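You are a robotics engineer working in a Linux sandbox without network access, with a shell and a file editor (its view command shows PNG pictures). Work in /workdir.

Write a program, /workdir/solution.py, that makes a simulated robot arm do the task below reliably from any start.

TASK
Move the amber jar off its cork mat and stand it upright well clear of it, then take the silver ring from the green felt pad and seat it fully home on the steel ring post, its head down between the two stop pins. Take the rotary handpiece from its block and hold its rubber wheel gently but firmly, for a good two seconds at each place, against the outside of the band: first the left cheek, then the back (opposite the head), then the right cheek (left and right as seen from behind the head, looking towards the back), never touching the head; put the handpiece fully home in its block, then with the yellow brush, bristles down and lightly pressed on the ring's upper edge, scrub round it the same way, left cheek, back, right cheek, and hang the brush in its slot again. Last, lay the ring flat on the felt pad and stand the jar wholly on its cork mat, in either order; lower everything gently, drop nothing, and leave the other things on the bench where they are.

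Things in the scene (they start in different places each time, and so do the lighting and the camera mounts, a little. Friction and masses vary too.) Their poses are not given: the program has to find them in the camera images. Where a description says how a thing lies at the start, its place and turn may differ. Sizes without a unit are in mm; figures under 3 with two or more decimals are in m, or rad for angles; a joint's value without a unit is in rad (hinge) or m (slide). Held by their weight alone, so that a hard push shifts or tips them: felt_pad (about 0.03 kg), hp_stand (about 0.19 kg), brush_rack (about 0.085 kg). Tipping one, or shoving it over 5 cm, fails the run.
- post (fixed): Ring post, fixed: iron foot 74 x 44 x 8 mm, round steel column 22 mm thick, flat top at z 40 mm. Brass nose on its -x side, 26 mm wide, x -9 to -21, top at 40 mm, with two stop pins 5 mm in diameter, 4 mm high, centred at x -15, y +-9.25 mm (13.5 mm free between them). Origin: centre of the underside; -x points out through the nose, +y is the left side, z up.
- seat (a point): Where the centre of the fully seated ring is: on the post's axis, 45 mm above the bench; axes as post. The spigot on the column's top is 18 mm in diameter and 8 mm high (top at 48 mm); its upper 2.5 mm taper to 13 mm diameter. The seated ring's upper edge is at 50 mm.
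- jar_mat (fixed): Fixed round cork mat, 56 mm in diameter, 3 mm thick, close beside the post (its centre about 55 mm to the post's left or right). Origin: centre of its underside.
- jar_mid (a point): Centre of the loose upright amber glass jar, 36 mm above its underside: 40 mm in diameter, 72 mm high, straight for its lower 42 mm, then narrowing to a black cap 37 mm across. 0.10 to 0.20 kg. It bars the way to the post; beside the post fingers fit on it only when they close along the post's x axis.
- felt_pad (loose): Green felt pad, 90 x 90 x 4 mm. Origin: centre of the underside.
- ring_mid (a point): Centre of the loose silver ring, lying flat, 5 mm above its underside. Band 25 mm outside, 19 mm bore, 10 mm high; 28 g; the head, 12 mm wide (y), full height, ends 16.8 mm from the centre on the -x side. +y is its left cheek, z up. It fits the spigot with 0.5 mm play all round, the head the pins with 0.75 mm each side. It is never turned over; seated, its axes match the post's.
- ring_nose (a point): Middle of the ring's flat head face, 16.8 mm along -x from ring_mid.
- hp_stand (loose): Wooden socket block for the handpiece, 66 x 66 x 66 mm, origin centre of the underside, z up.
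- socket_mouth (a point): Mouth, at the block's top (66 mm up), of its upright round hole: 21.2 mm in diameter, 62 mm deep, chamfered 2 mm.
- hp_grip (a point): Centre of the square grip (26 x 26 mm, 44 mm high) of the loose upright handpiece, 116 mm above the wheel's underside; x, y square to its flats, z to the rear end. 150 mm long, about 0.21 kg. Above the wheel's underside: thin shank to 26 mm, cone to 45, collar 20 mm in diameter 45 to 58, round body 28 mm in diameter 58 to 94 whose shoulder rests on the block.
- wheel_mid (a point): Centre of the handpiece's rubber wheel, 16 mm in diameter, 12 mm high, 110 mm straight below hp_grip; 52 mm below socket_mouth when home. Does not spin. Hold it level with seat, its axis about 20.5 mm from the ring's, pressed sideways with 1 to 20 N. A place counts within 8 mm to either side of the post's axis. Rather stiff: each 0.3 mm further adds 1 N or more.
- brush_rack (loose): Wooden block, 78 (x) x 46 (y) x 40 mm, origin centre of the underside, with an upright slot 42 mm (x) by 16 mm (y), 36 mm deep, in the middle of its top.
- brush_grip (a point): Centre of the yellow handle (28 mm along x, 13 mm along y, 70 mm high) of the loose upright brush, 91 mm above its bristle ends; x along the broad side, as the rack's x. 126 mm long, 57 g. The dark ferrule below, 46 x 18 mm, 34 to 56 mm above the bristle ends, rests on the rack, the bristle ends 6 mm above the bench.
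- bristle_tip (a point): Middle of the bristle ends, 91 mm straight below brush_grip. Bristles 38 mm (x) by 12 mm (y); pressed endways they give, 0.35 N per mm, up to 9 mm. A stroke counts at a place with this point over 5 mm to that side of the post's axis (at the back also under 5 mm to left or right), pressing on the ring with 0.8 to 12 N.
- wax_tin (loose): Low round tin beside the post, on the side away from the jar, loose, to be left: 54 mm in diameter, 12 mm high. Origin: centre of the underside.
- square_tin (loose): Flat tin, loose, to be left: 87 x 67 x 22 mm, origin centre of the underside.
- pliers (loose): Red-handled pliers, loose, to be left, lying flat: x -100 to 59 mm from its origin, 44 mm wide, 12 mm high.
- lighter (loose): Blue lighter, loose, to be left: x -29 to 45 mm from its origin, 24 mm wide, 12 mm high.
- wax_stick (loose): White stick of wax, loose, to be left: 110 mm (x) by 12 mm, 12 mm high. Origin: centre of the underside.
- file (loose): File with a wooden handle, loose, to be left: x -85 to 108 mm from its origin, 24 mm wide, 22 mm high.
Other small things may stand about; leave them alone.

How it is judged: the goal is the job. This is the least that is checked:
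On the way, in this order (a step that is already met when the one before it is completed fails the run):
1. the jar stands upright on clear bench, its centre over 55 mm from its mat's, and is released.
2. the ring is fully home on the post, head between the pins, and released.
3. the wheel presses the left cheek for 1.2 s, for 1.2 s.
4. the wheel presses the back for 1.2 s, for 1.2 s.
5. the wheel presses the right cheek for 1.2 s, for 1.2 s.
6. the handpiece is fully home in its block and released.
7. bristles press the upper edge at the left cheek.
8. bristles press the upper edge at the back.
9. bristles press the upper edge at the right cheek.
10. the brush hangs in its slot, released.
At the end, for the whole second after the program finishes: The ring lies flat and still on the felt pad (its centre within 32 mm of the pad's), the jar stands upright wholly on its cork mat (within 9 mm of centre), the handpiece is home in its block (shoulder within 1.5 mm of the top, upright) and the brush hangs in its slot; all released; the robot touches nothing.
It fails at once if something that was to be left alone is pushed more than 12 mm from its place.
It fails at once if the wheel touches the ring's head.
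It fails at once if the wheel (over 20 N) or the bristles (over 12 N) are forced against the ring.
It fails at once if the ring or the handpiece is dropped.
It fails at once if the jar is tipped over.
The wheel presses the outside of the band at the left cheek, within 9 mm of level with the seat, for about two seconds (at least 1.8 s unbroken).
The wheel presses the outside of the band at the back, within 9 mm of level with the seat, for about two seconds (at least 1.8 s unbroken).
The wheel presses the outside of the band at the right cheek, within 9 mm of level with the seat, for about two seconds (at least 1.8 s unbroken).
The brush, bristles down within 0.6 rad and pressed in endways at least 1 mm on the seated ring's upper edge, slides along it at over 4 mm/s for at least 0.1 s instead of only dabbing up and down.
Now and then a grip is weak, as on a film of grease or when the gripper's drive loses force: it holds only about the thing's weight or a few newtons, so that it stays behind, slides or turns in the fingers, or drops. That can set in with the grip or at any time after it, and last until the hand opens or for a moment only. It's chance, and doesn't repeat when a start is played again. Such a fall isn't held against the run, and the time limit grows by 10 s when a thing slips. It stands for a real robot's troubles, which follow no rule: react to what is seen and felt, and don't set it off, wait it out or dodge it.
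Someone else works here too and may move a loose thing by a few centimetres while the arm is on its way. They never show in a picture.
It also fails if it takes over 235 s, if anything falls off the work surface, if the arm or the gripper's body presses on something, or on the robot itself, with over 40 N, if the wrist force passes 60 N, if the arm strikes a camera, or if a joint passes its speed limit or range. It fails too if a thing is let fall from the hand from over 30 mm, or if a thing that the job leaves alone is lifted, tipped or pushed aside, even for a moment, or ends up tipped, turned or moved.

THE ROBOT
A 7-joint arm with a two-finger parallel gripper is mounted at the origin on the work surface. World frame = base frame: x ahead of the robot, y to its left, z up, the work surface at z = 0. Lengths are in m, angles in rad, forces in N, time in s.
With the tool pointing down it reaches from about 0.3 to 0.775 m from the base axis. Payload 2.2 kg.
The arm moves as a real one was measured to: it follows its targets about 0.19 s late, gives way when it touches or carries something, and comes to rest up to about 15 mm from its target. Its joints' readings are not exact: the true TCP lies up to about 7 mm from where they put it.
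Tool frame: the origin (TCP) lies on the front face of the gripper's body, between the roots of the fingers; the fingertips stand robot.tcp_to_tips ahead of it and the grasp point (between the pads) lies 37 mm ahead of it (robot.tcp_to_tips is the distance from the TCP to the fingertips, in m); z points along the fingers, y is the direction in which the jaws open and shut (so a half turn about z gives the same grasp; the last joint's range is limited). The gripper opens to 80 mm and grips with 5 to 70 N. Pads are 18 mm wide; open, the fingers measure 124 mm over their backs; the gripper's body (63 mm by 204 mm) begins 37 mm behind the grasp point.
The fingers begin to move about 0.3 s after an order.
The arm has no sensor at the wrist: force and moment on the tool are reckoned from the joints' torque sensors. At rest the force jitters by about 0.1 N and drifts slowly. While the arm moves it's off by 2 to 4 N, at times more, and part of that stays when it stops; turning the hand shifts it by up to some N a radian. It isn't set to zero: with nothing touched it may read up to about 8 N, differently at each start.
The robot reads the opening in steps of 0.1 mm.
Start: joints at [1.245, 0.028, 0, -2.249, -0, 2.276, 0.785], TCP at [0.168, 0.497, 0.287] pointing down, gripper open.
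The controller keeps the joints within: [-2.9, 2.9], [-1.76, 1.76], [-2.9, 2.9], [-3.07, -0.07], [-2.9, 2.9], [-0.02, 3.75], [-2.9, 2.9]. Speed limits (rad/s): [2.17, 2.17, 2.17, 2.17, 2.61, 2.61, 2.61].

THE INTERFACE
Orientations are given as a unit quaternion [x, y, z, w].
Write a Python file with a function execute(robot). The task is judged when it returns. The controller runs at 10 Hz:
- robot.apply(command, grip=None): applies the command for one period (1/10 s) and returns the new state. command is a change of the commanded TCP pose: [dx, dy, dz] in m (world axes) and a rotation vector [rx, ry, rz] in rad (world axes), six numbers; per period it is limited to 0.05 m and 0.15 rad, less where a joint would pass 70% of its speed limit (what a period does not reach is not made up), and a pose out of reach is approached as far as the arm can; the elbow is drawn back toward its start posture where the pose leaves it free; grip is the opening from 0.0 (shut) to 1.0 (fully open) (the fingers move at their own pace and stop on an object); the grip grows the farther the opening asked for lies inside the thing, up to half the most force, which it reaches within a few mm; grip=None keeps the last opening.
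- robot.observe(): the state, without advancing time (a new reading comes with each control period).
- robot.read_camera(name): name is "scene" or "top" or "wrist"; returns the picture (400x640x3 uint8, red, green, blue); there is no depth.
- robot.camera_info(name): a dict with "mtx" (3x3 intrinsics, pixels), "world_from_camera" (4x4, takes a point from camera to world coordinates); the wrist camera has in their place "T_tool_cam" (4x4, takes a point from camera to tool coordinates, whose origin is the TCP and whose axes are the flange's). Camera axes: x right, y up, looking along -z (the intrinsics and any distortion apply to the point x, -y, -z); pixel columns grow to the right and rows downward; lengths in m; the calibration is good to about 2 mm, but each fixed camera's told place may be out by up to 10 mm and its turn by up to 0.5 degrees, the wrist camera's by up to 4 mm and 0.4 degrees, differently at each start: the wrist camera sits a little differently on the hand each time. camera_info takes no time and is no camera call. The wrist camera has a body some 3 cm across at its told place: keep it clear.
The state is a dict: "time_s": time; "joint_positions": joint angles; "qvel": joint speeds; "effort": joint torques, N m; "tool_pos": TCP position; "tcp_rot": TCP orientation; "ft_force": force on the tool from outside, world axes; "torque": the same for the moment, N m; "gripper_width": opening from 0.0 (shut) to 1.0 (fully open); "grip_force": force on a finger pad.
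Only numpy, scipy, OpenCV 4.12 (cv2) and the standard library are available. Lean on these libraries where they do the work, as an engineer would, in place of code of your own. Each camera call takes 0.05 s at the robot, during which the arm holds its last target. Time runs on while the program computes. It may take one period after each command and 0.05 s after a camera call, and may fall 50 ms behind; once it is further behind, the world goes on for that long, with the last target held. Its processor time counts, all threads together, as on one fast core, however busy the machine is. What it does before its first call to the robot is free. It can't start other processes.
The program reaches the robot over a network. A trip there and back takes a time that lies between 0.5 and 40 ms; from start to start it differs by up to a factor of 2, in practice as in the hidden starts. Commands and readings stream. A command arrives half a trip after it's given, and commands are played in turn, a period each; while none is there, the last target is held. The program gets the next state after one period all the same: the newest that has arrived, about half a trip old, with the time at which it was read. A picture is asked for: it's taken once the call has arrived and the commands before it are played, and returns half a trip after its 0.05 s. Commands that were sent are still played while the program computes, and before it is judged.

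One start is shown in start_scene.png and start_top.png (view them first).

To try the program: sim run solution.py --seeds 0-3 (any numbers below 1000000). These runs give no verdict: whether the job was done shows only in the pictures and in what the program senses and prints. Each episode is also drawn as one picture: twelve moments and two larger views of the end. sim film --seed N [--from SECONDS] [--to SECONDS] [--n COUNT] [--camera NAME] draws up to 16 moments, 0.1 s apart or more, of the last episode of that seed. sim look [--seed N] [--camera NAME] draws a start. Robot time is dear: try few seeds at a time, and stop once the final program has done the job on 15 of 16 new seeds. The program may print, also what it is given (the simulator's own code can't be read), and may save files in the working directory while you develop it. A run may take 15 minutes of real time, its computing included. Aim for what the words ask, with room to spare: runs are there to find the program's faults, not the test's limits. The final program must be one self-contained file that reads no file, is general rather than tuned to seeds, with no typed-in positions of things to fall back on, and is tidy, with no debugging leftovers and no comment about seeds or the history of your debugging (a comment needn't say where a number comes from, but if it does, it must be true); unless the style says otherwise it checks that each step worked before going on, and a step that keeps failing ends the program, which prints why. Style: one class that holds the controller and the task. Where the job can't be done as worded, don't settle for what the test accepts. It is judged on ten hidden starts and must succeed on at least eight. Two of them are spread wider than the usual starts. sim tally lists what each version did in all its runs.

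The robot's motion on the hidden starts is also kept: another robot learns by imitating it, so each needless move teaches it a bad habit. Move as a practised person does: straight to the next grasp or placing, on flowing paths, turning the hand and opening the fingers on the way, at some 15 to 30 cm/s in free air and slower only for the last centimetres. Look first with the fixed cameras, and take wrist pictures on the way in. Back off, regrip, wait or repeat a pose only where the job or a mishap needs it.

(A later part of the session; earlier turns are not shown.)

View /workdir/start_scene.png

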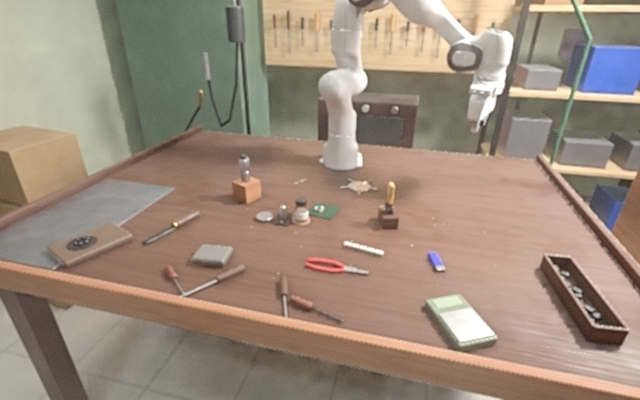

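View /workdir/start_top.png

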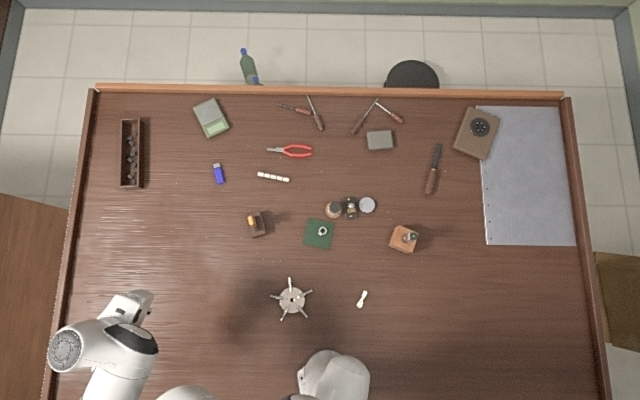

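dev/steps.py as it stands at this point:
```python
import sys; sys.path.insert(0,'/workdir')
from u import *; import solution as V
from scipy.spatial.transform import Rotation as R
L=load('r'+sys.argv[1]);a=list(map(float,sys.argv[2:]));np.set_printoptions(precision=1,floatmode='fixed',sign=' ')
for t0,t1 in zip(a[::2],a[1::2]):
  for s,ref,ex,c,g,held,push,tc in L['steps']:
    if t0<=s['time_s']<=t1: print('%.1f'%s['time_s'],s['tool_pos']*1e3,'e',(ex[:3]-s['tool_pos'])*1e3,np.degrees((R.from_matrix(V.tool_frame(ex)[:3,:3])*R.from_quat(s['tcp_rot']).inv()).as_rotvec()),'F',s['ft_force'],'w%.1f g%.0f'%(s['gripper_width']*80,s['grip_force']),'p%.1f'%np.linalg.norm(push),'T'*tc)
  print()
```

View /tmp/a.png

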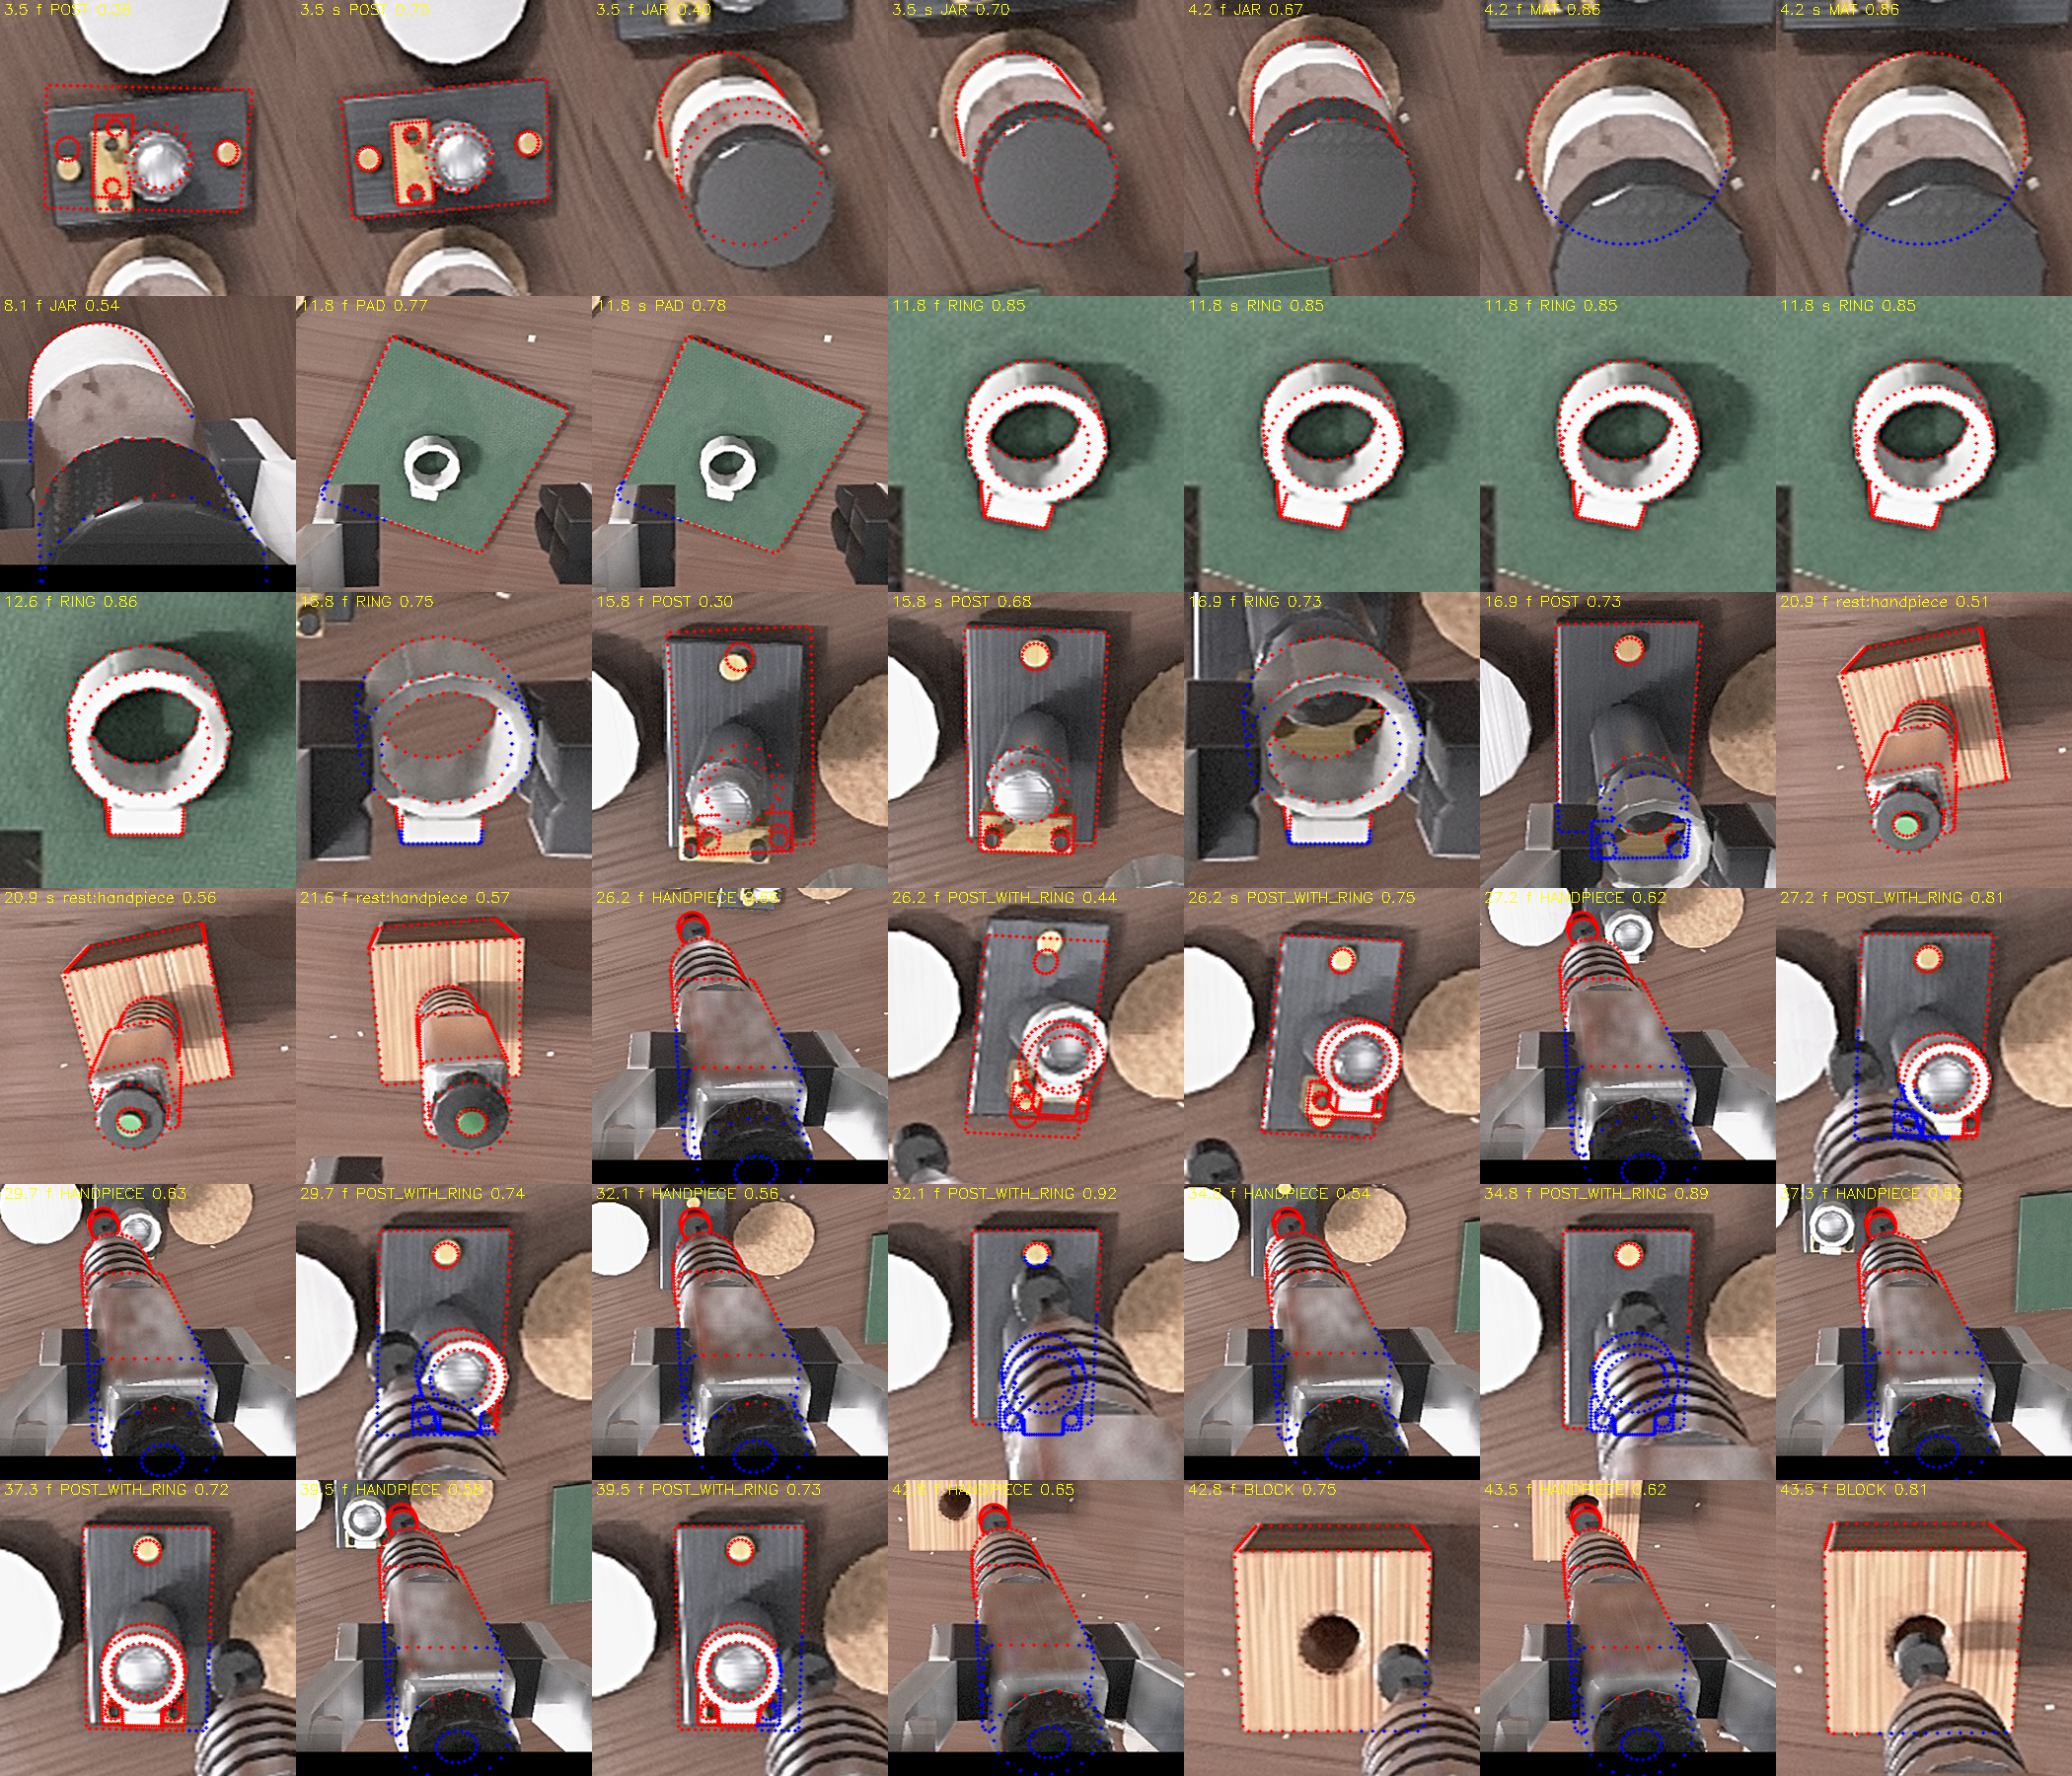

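```bash
cd /workdir/dev; python3 steps.py 0 8 10 12.5 14.7 16.8 19.2 27 31.2 32 36 43.4 46.2
```

View /workdir/pics/film_20_0.png

```text
8.0 [638.1 -14.8 104.2] e [-8.4  3.8 -4.9] [-0.2  0.1  0.2] F [ 0.9  3.3 -5.7] w38.8 g35 p0.0 
8.2 [663.2 -18.5 101.3] e [-4.8  0.9 -2.0] [-0.3  0.1  0.2] F [ 2.3  3.2 -5.7] w38.8 g35 p0.0 
8.3 [670.8 -20.2  98.7] e [-4.3  0.7  0.7] [-0.3  0.1  0.2] F [ 0.5  3.0 -4.7] w38.8 g35 p0.0 
8.4 [675.7 -21.9  94.7] e [-1.2  0.6  3.2] [-0.3  0.1  0.2] F [ 0.8  3.0 -4.4] w38.8 g35 p0.0 
8.5 [677.6 -23.4  89.3] e [ 2.3  0.7  4.8] [-0.3  0.0  0.2] F [ 1.6  3.1 -5.1] w38.8 g35 p0.0 
8.6 [679.7 -24.5  85.4] e [ 2.6  1.0  3.5] [-0.2  0.0  0.2] F [ 1.0  3.5 -6.1] w38.8 g35 p0.0 T
8.7 [682.9 -25.2  84.0] e [ 0.4  1.3  1.0] [-0.1  0.2  0.1] F [ 0.9  3.2 -5.5] w38.8 g35 p0.0 T
8.8 [684.6 -25.3  82.2] e [-1.0  1.3 -0.2] [ 0.0  0.3 -0.0] F [ 1.5  3.3 -5.5] w38.8 g35 p0.0 T
8.9 [684.6 -25.1  79.6] e [-0.8  1.0  0.2] [ 0.1  0.1 -0.2] F [ 1.4  3.8 -5.4] w38.8 g35 p0.0 T
9.0 [684.7 -24.5  78.9] e [-0.9  0.3 -1.3] [ 0.1  0.1 -0.3] F [ 1.3  3.0 -2.2] w38.8 g35 p0.0 T
9.1 [684.7 -24.4  78.9] e [-0.9  0.2 -3.4] [ 0.1  0.1 -0.3] F [ 0.3  2.7 -1.9] w38.8 g35 p0.0 T
9.2 [684.8 -24.4  78.8] e [-1.0  0.2 -5.3] [ 0.0  0.2 -0.2] F [-0.0  2.5 -0.1] w38.8 g35 p0.0 T
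9.3 [685.0 -24.4  78.8] e [-1.1  0.2  0.1] [-0.1  0.2 -0.2] F [-0.1  2.7  1.5] w38.8 g35 p0.0 T
9.4 [685.2 -24.6  78.9] e [-1.4  0.4 -0.1] [-0.2  0.3 -0.2] F [ 0.4  3.0 -2.2] w38.8 g35 p0.0 T
9.5 [685.2 -24.6  78.9] e [-1.4  0.4 -0.1] [-0.2  0.3 -0.1] F [ 0.9  2.6 -2.9] w38.8 g35 p0.0 T
9.6 [685.2 -24.5  78.9] e [-1.4  0.3 -0.1] [-0.1  0.3 -0.1] F [ 0.8  2.8 -4.5] w42.2 g0 p0.0 T
9.7 [685.2 -24.3  78.9] e [-1.4  0.1 -0.1] [ 0.0  0.3 -0.0] F [ 0.9  2.5 -4.4] w51.2 g0 p0.0 T
9.8 [685.2 -24.3  78.9] e [-1.4  0.1 -0.1] [ 0.2  0.3 -0.0] F [ 0.8  2.3 -4.3] w59.9 g0 p0.0 T
9.9 [685.2 -24.3  78.9] e [-1.4  0.1 -0.1] [ 0.2  0.2 -0.0] F [ 0.9  2.0 -4.0] w61.7 g0 p0.0 
10.0 [685.1 -24.1  79.1] e [-1.3 -0.1 -0.3] [ 0.2  0.2 -0.0] F [ 0.8  1.9 -4.6] w61.9 g0 p0.0 

12.7 [487.8 -95.1  79.6] e [ 4.5  2.6  5.4] [ 0.1 -0.4 -0.1] F [ 7.9 -2.3 -5.5] w41.9 g0 p0.0 
12.8 [488.2 -94.3  78.8] e [ 3.7  1.8  3.0] [ 0.0 -0.2 -0.3] F [ 7.9 -2.1 -5.0] w41.9 g0 p0.0 
12.9 [490.5 -91.7  77.9] e [ 1.4 -0.4  1.2] [-0.1  0.1 -0.5] F [ 7.7 -3.1 -3.9] w41.9 g0 p0.0 
13.0 [492.2 -89.1  73.0] e [ 0.0 -2.0  1.3] [-0.1  0.3 -0.7] F [ 8.5 -3.5 -3.8] w41.9 g0 p0.0 
13.1 [492.2 -88.5  65.6] e [ 0.4 -1.7  2.2] [-0.1  0.2 -0.6] F [ 8.8 -2.4 -3.7] w41.9 g0 p0.0 
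13.2 [491.4 -89.5  58.5] e [ 1.4 -0.3  2.6] [-0.1  0.0 -0.4] F [ 7.4 -2.3 -4.5] w41.9 g0 p0.0 
13.3 [491.0 -90.7  54.3] e [ 1.8  1.1  2.2] [-0.1 -0.1 -0.2] F [ 7.1 -3.7 -5.4] w41.9 g0 p0.0 
13.4 [491.5 -91.3  52.9] e [ 1.3  1.8  1.4] [-0.1 -0.1  0.0] F [ 5.3 -3.2 -1.5] w41.9 g2 p0.0 
13.5 [492.4 -90.8  53.2] e [ 0.4  1.3  0.2] [-0.1  0.0  0.3] F [ 5.5 -3.2 -4.8] w41.9 g0 p0.0 
13.6 [493.1 -89.6  53.4] e [-0.3  0.1 -0.3] [-0.1  0.1  0.5] F [ 5.8 -3.3 -4.9] w41.9 g0 p0.0 
13.7 [493.4 -88.6  53.4] e [-0.5 -1.0 -0.4] [-0.0  0.1  0.5] F [ 5.9 -3.6 -5.1] w41.9 g0 p0.0 T
13.8 [493.5 -88.2  53.4] e [-0.6 -1.3 -0.5] [ 0.1  0.1  0.2] F [ 6.4 -3.7 -5.1] w41.9 g0 p0.0 T
13.9 [493.5 -87.9  53.3] e [-0.7 -1.6 -0.5] [ 0.2  0.0 -0.1] F [ 6.3 -3.2 -4.8] w41.9 g0 p0.0 T
14.0 [493.6 -87.9  53.3] e [-0.7 -1.7 -0.4] [ 0.3  0.0 -0.3] F [ 5.8 -3.2 -4.6] w38.7 g0 p0.0 T
14.1 [493.5 -87.9  53.2] e [-0.6 -1.6 -0.3] [ 0.2  0.0 -0.3] F [ 6.1 -3.0 -4.9] w29.7 g0 p0.0 T
14.2 [493.4 -88.1  53.0] e [-0.5 -1.4 -0.1] [-0.0  0.0 -0.2] F [ 5.4 -2.5 -2.5] w23.3 g35 p0.0 T
14.3 [493.6 -88.5  53.0] e [-0.7 -1.0 -0.1] [-0.2  0.1 -0.0] F [ 5.5 -2.5 -2.6] w23.3 g35 p0.0 T
14.4 [493.8 -88.9  53.0] e [-0.2  0.4 -0.0] [-0.3  0.1  0.0] F [ 5.6 -2.4 -2.9] w23.3 g35 p0.0 
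14.5 [494.1 -88.8  53.4] e [-0.5  0.3 -0.4] [-0.2  0.1  0.0] F [ 6.2 -3.1 -5.6] w23.3 g35 p0.0 
14.6 [494.9 -88.2  56.8] e [-1.3 -0.3 -2.1] [ 0.2 -0.0 -0.0] F [ 6.1 -3.1 -6.7] w23.3 g35 p0.0 
14.7 [496.2 -88.2  65.2] e [-2.6 -0.3 -5.1] [ 0.5 -0.2 -0.0] F [ 7.5 -2.2 -7.8] w23.3 g35 p0.0 

16.9 [ 587.7   60.5  102.5] e [-0.1 -1.4  1.0] [ 0.2 -0.0 -0.3] F [ 7.1 -3.6 -5.5] w23.3 g35 p0.0 
17.0 [ 588.0   57.5  102.5] e [-0.4  1.7  0.9] [ 0.2 -0.0  0.0] F [ 7.1 -4.5 -5.1] w23.3 g35 p0.0 
17.1 [ 588.1   56.8  102.5] e [-0.5  2.4  0.9] [ 0.1 -0.1  0.1] F [ 7.3 -4.1 -5.1] w23.3 g35 p0.0 
17.2 [ 588.0   57.4  102.4] e [-0.4  1.7  0.7] [-0.0 -0.1  0.2] F [ 7.2 -4.6 -5.2] w23.3 g35 p0.0 
17.3 [ 587.9   58.5  102.3] e [-0.3  0.3  0.1] [-0.2 -0.1  0.3] F [ 7.4 -5.3 -5.7] w23.3 g35 p0.0 
17.4 [ 587.9   59.4  102.3] e [-0.2 -0.9 -0.4] [-0.3 -0.1  0.3] F [ 7.2 -6.1 -5.7] w23.3 g35 p0.0 T
17.5 [ 587.9   59.6  102.0] e [-0.2 -1.3 -0.4] [-0.2 -0.0  0.3] F [ 7.1 -6.3 -5.5] w23.3 g35 p0.0 T
17.6 [ 587.8   59.3  100.1] e [-0.1 -1.0  0.4] [-0.1  0.0  0.1] F [ 6.7 -6.1 -6.7] w23.3 g35 p0.0 T
17.7 [ 587.4   59.0   97.7] e [ 0.3 -0.7  1.1] [ 0.1 -0.0 -0.0] F [ 5.8 -4.9 -5.8] w23.3 g35 p0.0 T
17.8 [ 587.0   58.9   95.3] e [ 0.7 -0.6  1.6] [ 0.2 -0.0 -0.2] F [ 6.2 -4.0 -5.5] w23.3 g35 p0.0 T
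17.9 [ 586.7   58.9   93.3] e [ 1.1 -0.6  1.7] [ 0.2 -0.1 -0.2] F [ 6.8 -4.3 -5.4] w23.3 g35 p0.0 T
18.0 [ 586.5   58.8   91.5] e [ 1.2 -0.6  1.5] [ 0.1 -0.1 -0.1] F [ 7.8 -4.3 -4.7] w23.3 g35 p0.0 T
18.1 [ 586.3   58.7   89.7] e [ 1.4 -0.5  1.3] [ 0.1 -0.0 -0.1] F [ 7.8 -4.1 -4.6] w23.3 g35 p0.0 T
18.2 [ 586.6   58.8   89.5] e [ 1.2 -0.5 -0.5] [-0.1  0.0 -0.1] F [ 6.1 -4.4 -2.6] w23.3 g35 p0.0 T
18.3 [ 586.6   58.7   89.5] e [ 1.1 -0.4 -2.5] [-0.1  0.0 -0.0] F [ 5.8 -4.8 -1.5] w23.3 g35 p0.0 T
18.4 [ 586.6   58.7   89.4] e [ 1.1 -0.4 -4.4] [-0.2  0.0  0.0] F [ 5.2 -4.8  0.5] w23.3 g35 p0.0 T
18.5 [ 586.6   58.7   89.4] e [ 1.1 -0.4 -6.4] [-0.2  0.0  0.0] F [ 4.3 -4.9  2.7] w23.3 g35 p0.0 T
18.6 [ 586.6   58.7   89.3] e [-0.0  0.0  0.0] [-0.2  0.0  0.0] F [ 3.2 -4.9  4.7] w23.3 g35 p0.0 T
18.7 [ 586.7   58.7   89.5] e [-0.1 -0.0 -0.1] [-0.2  0.0 -0.0] F [ 3.1 -4.5  0.3] w23.3 g35 p0.0 T
18.8 [ 586.7   58.8   89.5] e [-0.1 -0.1 -0.1] [-0.1  0.1 -0.2] F [ 3.8 -4.0 -0.8] w23.3 g35 p0.0 T
18.9 [ 586.7   58.8   89.5] e [-0.1 -0.1 -0.1] [ 0.0  0.1 -0.2] F [ 7.7 -5.5 -5.0] w26.7 g0 p0.0 T
19.0 [ 586.7   58.8   89.4] e [-0.1 -0.1 -0.0] [ 0.1  0.1 -0.2] F [ 7.8 -5.4 -5.2] w35.7 g0 p0.0 T
19.1 [ 586.7   58.8   89.4] e [-0.1 -0.1 -0.0] [ 0.2  0.1 -0.1] F [ 7.8 -4.9 -5.2] w41.3 g0 p0.0 T

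27.0 [ 600.5   75.6  203.0] e [ 0.1  2.7  1.0] [ 0.1 -0.1  0.0] F [ 6.6 -5.3 -6.6] w25.7 g35 p0.0 
27.1 [ 600.9   77.4  202.4] e [-0.1  0.6  0.5] [ 0.0  0.0 -0.1] F [ 7.9 -5.5 -7.6] w25.7 g35 p0.0 
27.3 [ 600.7   79.9  201.7] e [ 0.2 -1.9  0.6] [-0.2  0.0 -0.3] F [ 8.0 -5.0 -7.7] w25.7 g35 p0.0 
27.4 [ 600.7   79.5  201.6] e [ 0.2 -1.6  0.6] [-0.2  0.0 -0.3] F [ 8.1 -4.8 -7.6] w25.7 g35 p0.0 
27.5 [ 601.0   77.5  201.6] e [-0.3  0.1  0.7] [-0.2  0.0 -0.1] F [ 7.8 -4.1 -6.9] w25.7 g35 p0.0 T
27.6 [ 600.8   74.6  201.5] e [-0.9  2.1  1.0] [-0.2 -0.0  0.2] F [ 7.6 -3.7 -6.9] w25.7 g35 p0.9 T
27.7 [ 600.0   72.1  201.6] e [-1.1  3.4  1.2] [-0.2 -0.1  0.4] F [ 7.2 -3.7 -7.8] w25.7 g35 p1.8 T
27.8 [ 599.3   70.8  201.9] e [-1.2  3.8  1.2] [-0.0 -0.1  0.3] F [ 7.8 -2.9 -7.8] w25.7 g35 p2.6 T
27.9 [ 598.9   71.3  202.5] e [-1.1  2.8  0.7] [ 0.1 -0.0 -0.0] F [ 7.9 -2.3 -8.0] w25.7 g35 p3.3 T
28.0 [ 598.5   71.9  202.7] e [-0.8  2.1  0.6] [ 0.3  0.1 -0.4] F [ 7.7 -2.9 -7.9] w25.7 g35 p3.8 T
28.1 [ 598.3   72.1  202.6] e [-0.7  1.8  0.6] [ 0.4  0.1 -0.5] F [ 8.4 -2.7 -7.6] w25.7 g35 p4.4 T
28.2 [ 598.3   71.8  202.6] e [-0.7  2.0  0.6] [ 0.4  0.1 -0.4] F [ 8.4 -2.2 -7.6] w25.7 g35 p4.9 T
28.3 [ 598.3   71.4  202.6] e [-0.8  2.4  0.7] [ 0.3  0.1 -0.2] F [ 8.1 -1.8 -7.4] w25.7 g35 p5.4 T
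28.4 [ 598.4   71.1  202.6] e [-0.8  2.7  0.7] [ 0.2  0.0 -0.0] F [ 8.7 -1.8 -7.2] w25.7 g35 p5.7 T
28.5 [ 598.4   70.9  202.6] e [-0.8  3.0  0.7] [ 0.1  0.0  0.0] F [ 8.9 -1.7 -7.2] w25.7 g35 p6.0 T
28.6 [ 598.3   70.8  202.6] e [-0.8  3.1  0.7] [ 0.0  0.0  0.1] F [ 9.2 -1.8 -7.4] w25.7 g35 p6.3 T
28.7 [ 598.3   70.7  202.6] e [-0.7  3.2  0.7] [-0.0  0.0  0.1] F [ 9.3 -1.7 -7.3] w25.7 g35 p6.5 T
28.8 [ 598.2   70.6  202.6] e [-0.7  3.3  0.7] [-0.1  0.0  0.2] F [ 9.5 -1.6 -7.1] w25.7 g35 p6.8 T
28.9 [ 598.2   70.5  202.6] e [-0.7  3.3  0.7] [-0.0  0.0  0.2] F [ 9.5 -1.4 -7.1] w25.7 g35 p7.0 T
29.0 [ 598.2   70.8  202.6] e [-0.6  3.1  0.7] [ 0.0  0.0  0.2] F [ 9.6 -1.3 -7.2] w25.7 g35 p7.1 T
29.1 [ 598.1   71.1  202.6] e [-0.6  2.8  0.7] [ 0.2  0.0  0.1] F [ 9.5 -1.3 -7.1] w25.7 g35 p7.2 T
29.2 [ 598.1   71.3  202.6] e [-0.5  2.5  0.7] [ 0.3  0.0  0.1] F [ 9.4 -1.5 -7.1] w25.7 g35 p7.4 T
29.3 [ 598.1   71.3  202.6] e [-0.5  2.5  0.7] [ 0.3  0.0  0.1] F [ 9.6 -1.7 -7.3] w25.7 g35 p7.5 T
29.4 [ 598.1   71.1  202.6] e [-0.5  2.7  0.7] [ 0.2  0.0  0.1] F [ 9.7 -1.4 -7.3] w25.7 g35 p7.7 T
29.5 [ 598.1   70.9  202.6] e [-0.5  2.9  0.7] [ 0.1  0.0  0.1] F [ 9.9 -1.3 -7.2] w25.7 g35 p7.9 T
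29.6 [ 598.1   70.8  202.6] e [-0.5  3.1  0.7] [ 0.1  0.0  0.2] F [ 9.5 -1.1 -7.2] w25.7 g35 p8.0 T
29.8 [ 598.1   70.6  202.6] e [-0.5  3.2  0.7] [ 0.0 -0.0  0.2] F [ 9.8 -1.2 -7.5] w25.7 g35 p8.1 T
29.9 [ 598.1   70.6  202.6] e [-0.5  3.3  0.7] [ 0.0 -0.0  0.2] F [ 9.7 -1.0 -7.3] w25.7 g35 p8.1 T
30.0 [ 598.1   70.7  202.6] e [-0.5  3.2  0.7] [ 0.0 -0.0  0.1] F [ 9.7 -0.8 -7.1] w25.7 g35 p8.2 T
30.1 [ 598.0   70.8  202.6] e [-0.5  3.0  0.7] [ 0.1 -0.0  0.1] F [ 9.9 -1.1 -7.3] w25.7 g35 p8.2 T
30.2 [ 598.0   70.9  202.6] e [-0.5  2.9  0.7] [ 0.1 -0.0  0.1] F [10.1 -1.0 -7.3] w25.7 g35 p8.2 T
30.3 [ 598.0   70.9  202.6] e [-0.5  2.9  0.7] [ 0.1 -0.0  0.1] F [10.0 -1.0 -7.1] w25.7 g35 p8.2 T
30.4 [ 598.0   70.9  202.6] e [-0.5  3.0  0.7] [ 0.1 -0.0  0.1] F [10.0 -1.0 -7.1] w25.7 g35 p8.3 T
30.5 [ 598.0   70.8  202.6] e [-0.5  3.0  0.7] [ 0.1 -0.0  0.1] F [10.3 -0.9 -7.2] w25.7 g35 p5.0 T
30.6 [ 598.0   71.3  202.6] e [-0.4  2.5  0.6] [ 0.0 -0.0  0.1] F [ 9.6 -3.3 -7.4] w25.7 g35 p2.5 T
30.7 [ 597.5   73.1  202.5] e [ 0.1  0.8  0.8] [-0.0 -0.0  0.1] F [ 7.5 -4.8 -6.9] w25.7 g35 p0.0 T
30.8 [ 596.7   75.9  202.0] e [ 0.8 -2.1  1.3] [-0.1 -0.1  0.0] F [ 7.0 -5.2 -6.5] w25.7 g35 p0.0 
30.9 [ 596.3   79.8  202.3] e [ 1.3 -6.0  1.0] [-0.3 -0.1 -0.0] F [ 7.6 -5.2 -5.9] w25.7 g35 p0.0 
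31.0 [ 596.0   82.9  203.1] e [ 1.5 -8.5  0.4] [-0.4 -0.1 -0.1] F [ 6.8 -5.3 -6.8] w25.7 g35 p0.0 
31.1 [ 597.1   83.8  204.5] e [ 0.6 -7.4 -0.3] [-0.3  0.1 -0.2] F [ 6.5 -5.2 -7.1] w25.7 g35 p0.0 
31.2 [ 600.5   80.8  206.5] e [-1.4 -3.0 -1.6] [-0.1  0.2 -0.0] F [ 7.0 -3.4 -6.6] w25.7 g35 p0.0 

32.2 [ 616.3   44.0  204.3] e [-0.8  2.6  1.3] [ 0.0  0.0  0.1] F [ 7.7 -4.0 -6.4] w25.7 g35 p0.0 
32.3 [ 616.4   43.6  204.3] e [-0.9  2.8  1.2] [ 0.0  0.0  0.2] F [ 7.5 -3.9 -6.6] w25.7 g35 p0.0 
32.4 [ 616.0   44.0  204.5] e [-1.0  2.3  1.0] [-0.0  0.0  0.1] F [ 7.8 -4.0 -6.5] w25.7 g35 p0.0 T
32.5 [ 614.4   44.8  204.9] e [-0.6  1.5  0.5] [-0.0 -0.0  0.0] F [ 7.8 -4.2 -7.3] w25.7 g35 p1.1 T
32.6 [ 612.6   45.9  205.4] e [-0.5  0.5  0.0] [-0.1 -0.1 -0.1] F [ 7.9 -5.1 -7.3] w25.7 g35 p2.1 T
32.7 [ 610.6   46.8  205.2] e [ 0.2 -0.5  0.2] [-0.1 -0.3 -0.2] F [ 8.3 -6.1 -6.7] w25.7 g35 p3.1 T
32.8 [ 608.4   47.5  204.2] e [ 1.8 -1.1  1.1] [-0.1 -0.5 -0.3] F [ 8.0 -5.4 -5.3] w25.7 g35 p3.8 T
32.9 [ 607.4   47.7  204.0] e [ 2.6 -1.3  1.3] [-0.1 -0.5 -0.2] F [ 8.8 -5.5 -6.1] w25.7 g35 p4.8 T
33.0 [ 607.3   47.7  204.1] e [ 2.6 -1.3  1.2] [-0.1 -0.5 -0.1] F [ 9.0 -5.8 -6.0] w25.7 g35 p5.5 T
33.1 [ 607.3   47.6  204.1] e [ 2.6 -1.2  1.2] [-0.1 -0.5 -0.0] F [ 8.8 -5.6 -5.6] w25.7 g35 p6.1 T
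33.2 [ 607.2   47.8  204.1] e [ 2.6 -1.4  1.2] [-0.1 -0.5 -0.0] F [ 9.1 -5.5 -5.5] w25.7 g35 p6.8 T
33.3 [ 607.2   47.9  204.0] e [ 2.7 -1.5  1.2] [-0.1 -0.5 -0.1] F [ 9.2 -5.9 -5.1] w25.7 g35 p7.4 T
33.4 [ 607.1   48.1  204.0] e [ 2.7 -1.7  1.3] [-0.0 -0.5 -0.1] F [ 9.7 -5.9 -4.9] w25.7 g35 p8.0 T
33.5 [ 607.0   48.2  203.9] e [ 2.8 -1.8  1.4] [-0.0 -0.6 -0.1] F [ 9.8 -5.9 -4.5] w25.7 g35 p8.5 T
33.6 [ 607.0   48.2  203.9] e [ 2.8 -1.8  1.4] [-0.0 -0.6 -0.1] F [ 9.9 -6.1 -4.3] w25.7 g35 p8.9 T
33.7 [ 607.0   48.2  203.8] e [ 2.9 -1.8  1.4] [-0.0 -0.6 -0.1] F [ 9.7 -6.2 -4.2] w25.7 g35 p9.0 T
33.8 [ 607.0   48.2  203.8] e [ 2.9 -1.8  1.4] [-0.0 -0.6 -0.1] F [ 9.8 -6.1 -4.0] w25.7 g35 p9.0 T
33.9 [ 607.0   48.2  203.8] e [ 2.9 -1.8  1.4] [-0.0 -0.6 -0.1] F [ 9.8 -6.2 -4.1] w25.7 g35 p9.0 T
34.0 [ 607.0   48.2  203.8] e [ 2.9 -1.8  1.4] [-0.0 -0.6 -0.1] F [ 9.9 -6.2 -4.1] w25.7 g35 p9.0 T
34.1 [ 607.0   48.2  203.8] e [ 2.9 -1.8  1.4] [-0.0 -0.6 -0.1] F [10.0 -6.2 -4.1] w25.7 g35 p9.0 T
34.2 [ 607.0   48.2  203.8] e [ 2.9 -1.8  1.4] [-0.0 -0.6 -0.1] F [ 9.8 -6.3 -4.0] w25.7 g35 p9.0 T
34.3 [ 607.0   48.2  203.8] e [ 2.9 -1.8  1.4] [-0.0 -0.6 -0.1] F [ 9.8 -6.2 -4.0] w25.7 g35 p9.0 T
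34.4 [ 607.0   48.2  203.8] e [ 2.9 -1.8  1.4] [-0.0 -0.6 -0.1] F [10.0 -6.1 -4.1] w25.7 g35 p9.0 T
34.5 [ 607.0   48.2  203.8] e [ 2.9 -1.8  1.4] [-0.0 -0.6 -0.1] F [ 9.9 -6.2 -4.0] w25.7 g35 p9.0 T
34.6 [ 607.0   48.2  203.8] e [ 2.9 -1.8  1.4] [-0.0 -0.6 -0.1] F [ 9.8 -6.1 -4.3] w25.7 g35 p9.0 T
34.7 [ 607.0   48.2  203.8] e [ 2.9 -1.8  1.4] [-0.0 -0.6 -0.1] F [ 9.8 -6.2 -4.0] w25.7 g35 p9.0 T
34.8 [ 607.0   48.2  203.8] e [ 2.9 -1.8  1.4] [-0.0 -0.6 -0.1] F [10.0 -6.2 -4.1] w25.7 g35 p9.0 T
34.9 [ 607.0   48.2  203.8] e [ 2.9 -1.8  1.4] [-0.0 -0.6 -0.1] F [ 9.9 -6.2 -4.2] w25.7 g35 p9.0 T
35.0 [ 607.0   48.2  203.8] e [ 2.9 -1.8  1.4] [-0.0 -0.6 -0.1] F [ 9.9 -6.1 -4.0] w25.7 g35 p9.0 T
35.1 [ 607.0   48.2  203.8] e [ 2.9 -1.8  1.4] [-0.0 -0.6 -0.1] F [ 9.9 -6.1 -4.1] w25.7 g35 p9.0 T
35.2 [ 607.0   48.2  203.8] e [ 2.9 -1.8  1.4] [-0.0 -0.6 -0.1] F [ 9.9 -6.3 -4.0] w25.7 g35 p9.0 T
35.3 [ 607.0   48.2  203.8] e [ 2.9 -1.8  1.4] [-0.0 -0.6 -0.1] F [ 9.9 -6.2 -4.0] w25.7 g35 p9.0 T
35.4 [ 607.0   48.2  203.8] e [ 2.9 -1.8  1.4] [-0.0 -0.6 -0.1] F [ 9.8 -6.3 -4.1] w25.7 g35 p9.0 T
35.5 [ 607.0   48.2  203.8] e [ 2.9 -1.8  1.4] [-0.0 -0.6 -0.1] F [ 9.9 -6.3 -4.1] w25.7 g35 p9.0 T
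35.6 [ 607.0   48.2  203.8] e [ 2.9 -1.8  1.4] [-0.0 -0.6 -0.1] F [10.0 -6.3 -4.0] w25.7 g35 p5.4 T
35.7 [ 607.0   48.0  203.9] e [ 2.8 -1.6  1.4] [ 0.0 -0.6 -0.1] F [ 9.4 -5.4 -4.9] w25.7 g35 p2.7 T
35.8 [ 607.5   47.4  204.3] e [ 2.4 -1.0  1.0] [ 0.1 -0.5 -0.2] F [ 7.2 -5.1 -5.9] w25.7 g35 p0.0 T
35.9 [ 608.5   46.2  205.0] e [ 1.4  0.2  0.2] [ 0.2 -0.3 -0.2] F [ 5.7 -5.0 -5.8] w25.7 g35 p0.0 

43.4 [ 471.2  367.4  247.5] e [-0.3 -0.4  1.5] [ 0.1  0.1  0.2] F [ 7.4 -0.6 -7.0] w25.7 g35 p0.0 
43.6 [ 470.5  368.9  245.7] e [ 0.6 -1.8  0.4] [ 0.2  0.2 -0.1] F [ 6.6 -0.7 -6.8] w25.7 g35 p0.0 
43.7 [ 470.7  368.7  244.9] e [ 0.4 -1.6  0.9] [ 0.2  0.2 -0.1] F [ 6.0 -0.2 -6.2] w25.7 g35 p0.0 
43.8 [ 471.7  367.0  243.6] e [-0.6 -0.0  1.5] [ 0.2  0.3  0.1] F [ 6.2  0.0 -6.4] w25.7 g35 p0.0 
43.9 [ 472.9  364.7  242.2] e [-1.6  1.9  1.5] [ 0.2  0.2  0.1] F [ 6.6 -0.4 -7.4] w25.7 g35 p0.0 
44.0 [ 473.6  363.5  241.9] e [-2.2  2.8  0.7] [ 0.1  0.0  0.1] F [ 7.1 -1.2 -7.1] w25.7 g35 p0.0 
44.1 [ 473.6  363.4  241.8] e [-2.2  2.7  0.2] [-0.1 -0.1  0.1] F [ 6.9 -1.5 -7.2] w25.7 g35 p0.0 
44.2 [ 472.9  364.3  241.8] e [-1.4  1.7  0.0] [-0.2 -0.2  0.1] F [ 7.2 -1.5 -7.6] w25.7 g35 p0.0 
44.3 [ 471.8  365.7  241.6] e [-0.3  0.3  0.1] [-0.2 -0.2 -0.1] F [ 7.2 -1.6 -7.7] w25.7 g35 p0.0 
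44.4 [ 470.7  367.0  241.5] e [ 0.7 -1.0  0.2] [-0.1 -0.1 -0.2] F [ 6.5 -2.0 -7.9] w25.7 g35 p0.0 
44.5 [ 470.2  367.6  240.9] e [ 1.2 -1.6  0.7] [ 0.0 -0.0 -0.3] F [ 6.8 -1.6 -7.7] w25.7 g35 p0.0 
44.6 [ 470.3  367.2  238.2] e [ 1.1 -1.2  2.2] [-0.0  0.2 -0.3] F [ 6.1 -1.4 -6.2] w25.7 g35 p0.0 
44.7 [ 470.8  366.1  231.8] e [ 0.7 -0.1  4.7] [-0.0  0.3 -0.1] F [ 5.9 -0.8 -5.7] w25.7 g35 p0.0 
44.8 [ 472.1  365.6  226.0] e [-0.7  0.4  3.9] [-0.2  0.5  0.0] F [ 4.1 -2.2  5.1] w25.7 g35 p0.0 
44.9 [ 471.9  365.9  225.9] e [-0.5  0.1 -4.6] [-0.1  0.5  0.0] F [ 3.4 -3.6  6.7] w25.6 g35 p0.0 
45.0 [ 471.9  366.2  225.5] e [ -0.4  -0.2 -13.7] [-0.1  0.7  0.1] F [ 3.4 -4.2 10.8] w25.6 g35 p0.0 
45.1 [ 471.6  366.2  222.9] e [ -0.2  -0.2 -20.2] [-0.2  0.8  0.0] F [ 6.6 -1.9 -3.9] w25.6 g35 p0.0 
45.2 [ 470.1  365.2  205.7] e [  1.3   0.8 -10.7] [-0.1  0.5  0.0] F [ 7.2 -1.1 -6.1] w25.6 g35 p0.0 T
45.3 [ 469.4  364.5  185.9] e [ 2.1  1.5  4.3] [ 0.1  0.0  0.1] F [ 6.9 -0.4 -7.3] w25.6 g35 p0.0 T
45.4 [ 469.2  364.3  171.9] e [  2.3   1.7  15.2] [ 0.2 -0.2  0.1] F [ 6.3 -1.5 -7.3] w25.6 g35 p0.0 T
45.5 [ 470.2  364.8  170.2] e [  1.2   1.2  14.3] [ 0.1 -0.1  0.1] F [ 6.1 -2.0 -7.1] w25.6 g35 p0.0 T
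45.6 [ 471.0  365.3  172.4] e [ 0.5  0.7  9.9] [ 0.0  0.1  0.1] F [ 5.9 -2.4 -7.9] w25.6 g35 p0.0 T
45.7 [ 471.8  366.0  176.5] e [-0.4  0.0  3.8] [-0.2  0.4  0.1] F [ 5.9 -1.7 -7.5] w25.6 g35 p0.0 T
45.8 [ 472.3  366.4  179.3] e [-0.9 -0.4 -1.0] [-0.3  0.7  0.1] F [ 5.8 -1.4 -6.7] w25.6 g35 p0.0 T
45.9 [ 472.2  366.1  179.1] e [-0.7 -0.1 -2.8] [-0.2  0.6  0.1] F [ 6.4 -1.1 -6.7] w25.6 g35 p0.0 T
46.0 [ 471.8  365.6  176.9] e [-0.4  0.4 -2.7] [-0.1  0.5  0.1] F [ 6.9 -0.7 -6.8] w25.6 g35 p0.0 T
46.1 [ 471.0  364.8  172.6] e [ 0.4  1.2 -0.4] [ 0.1  0.2  0.1] F [ 7.3 -1.0 -5.6] w25.6 g35 p0.0 T
```

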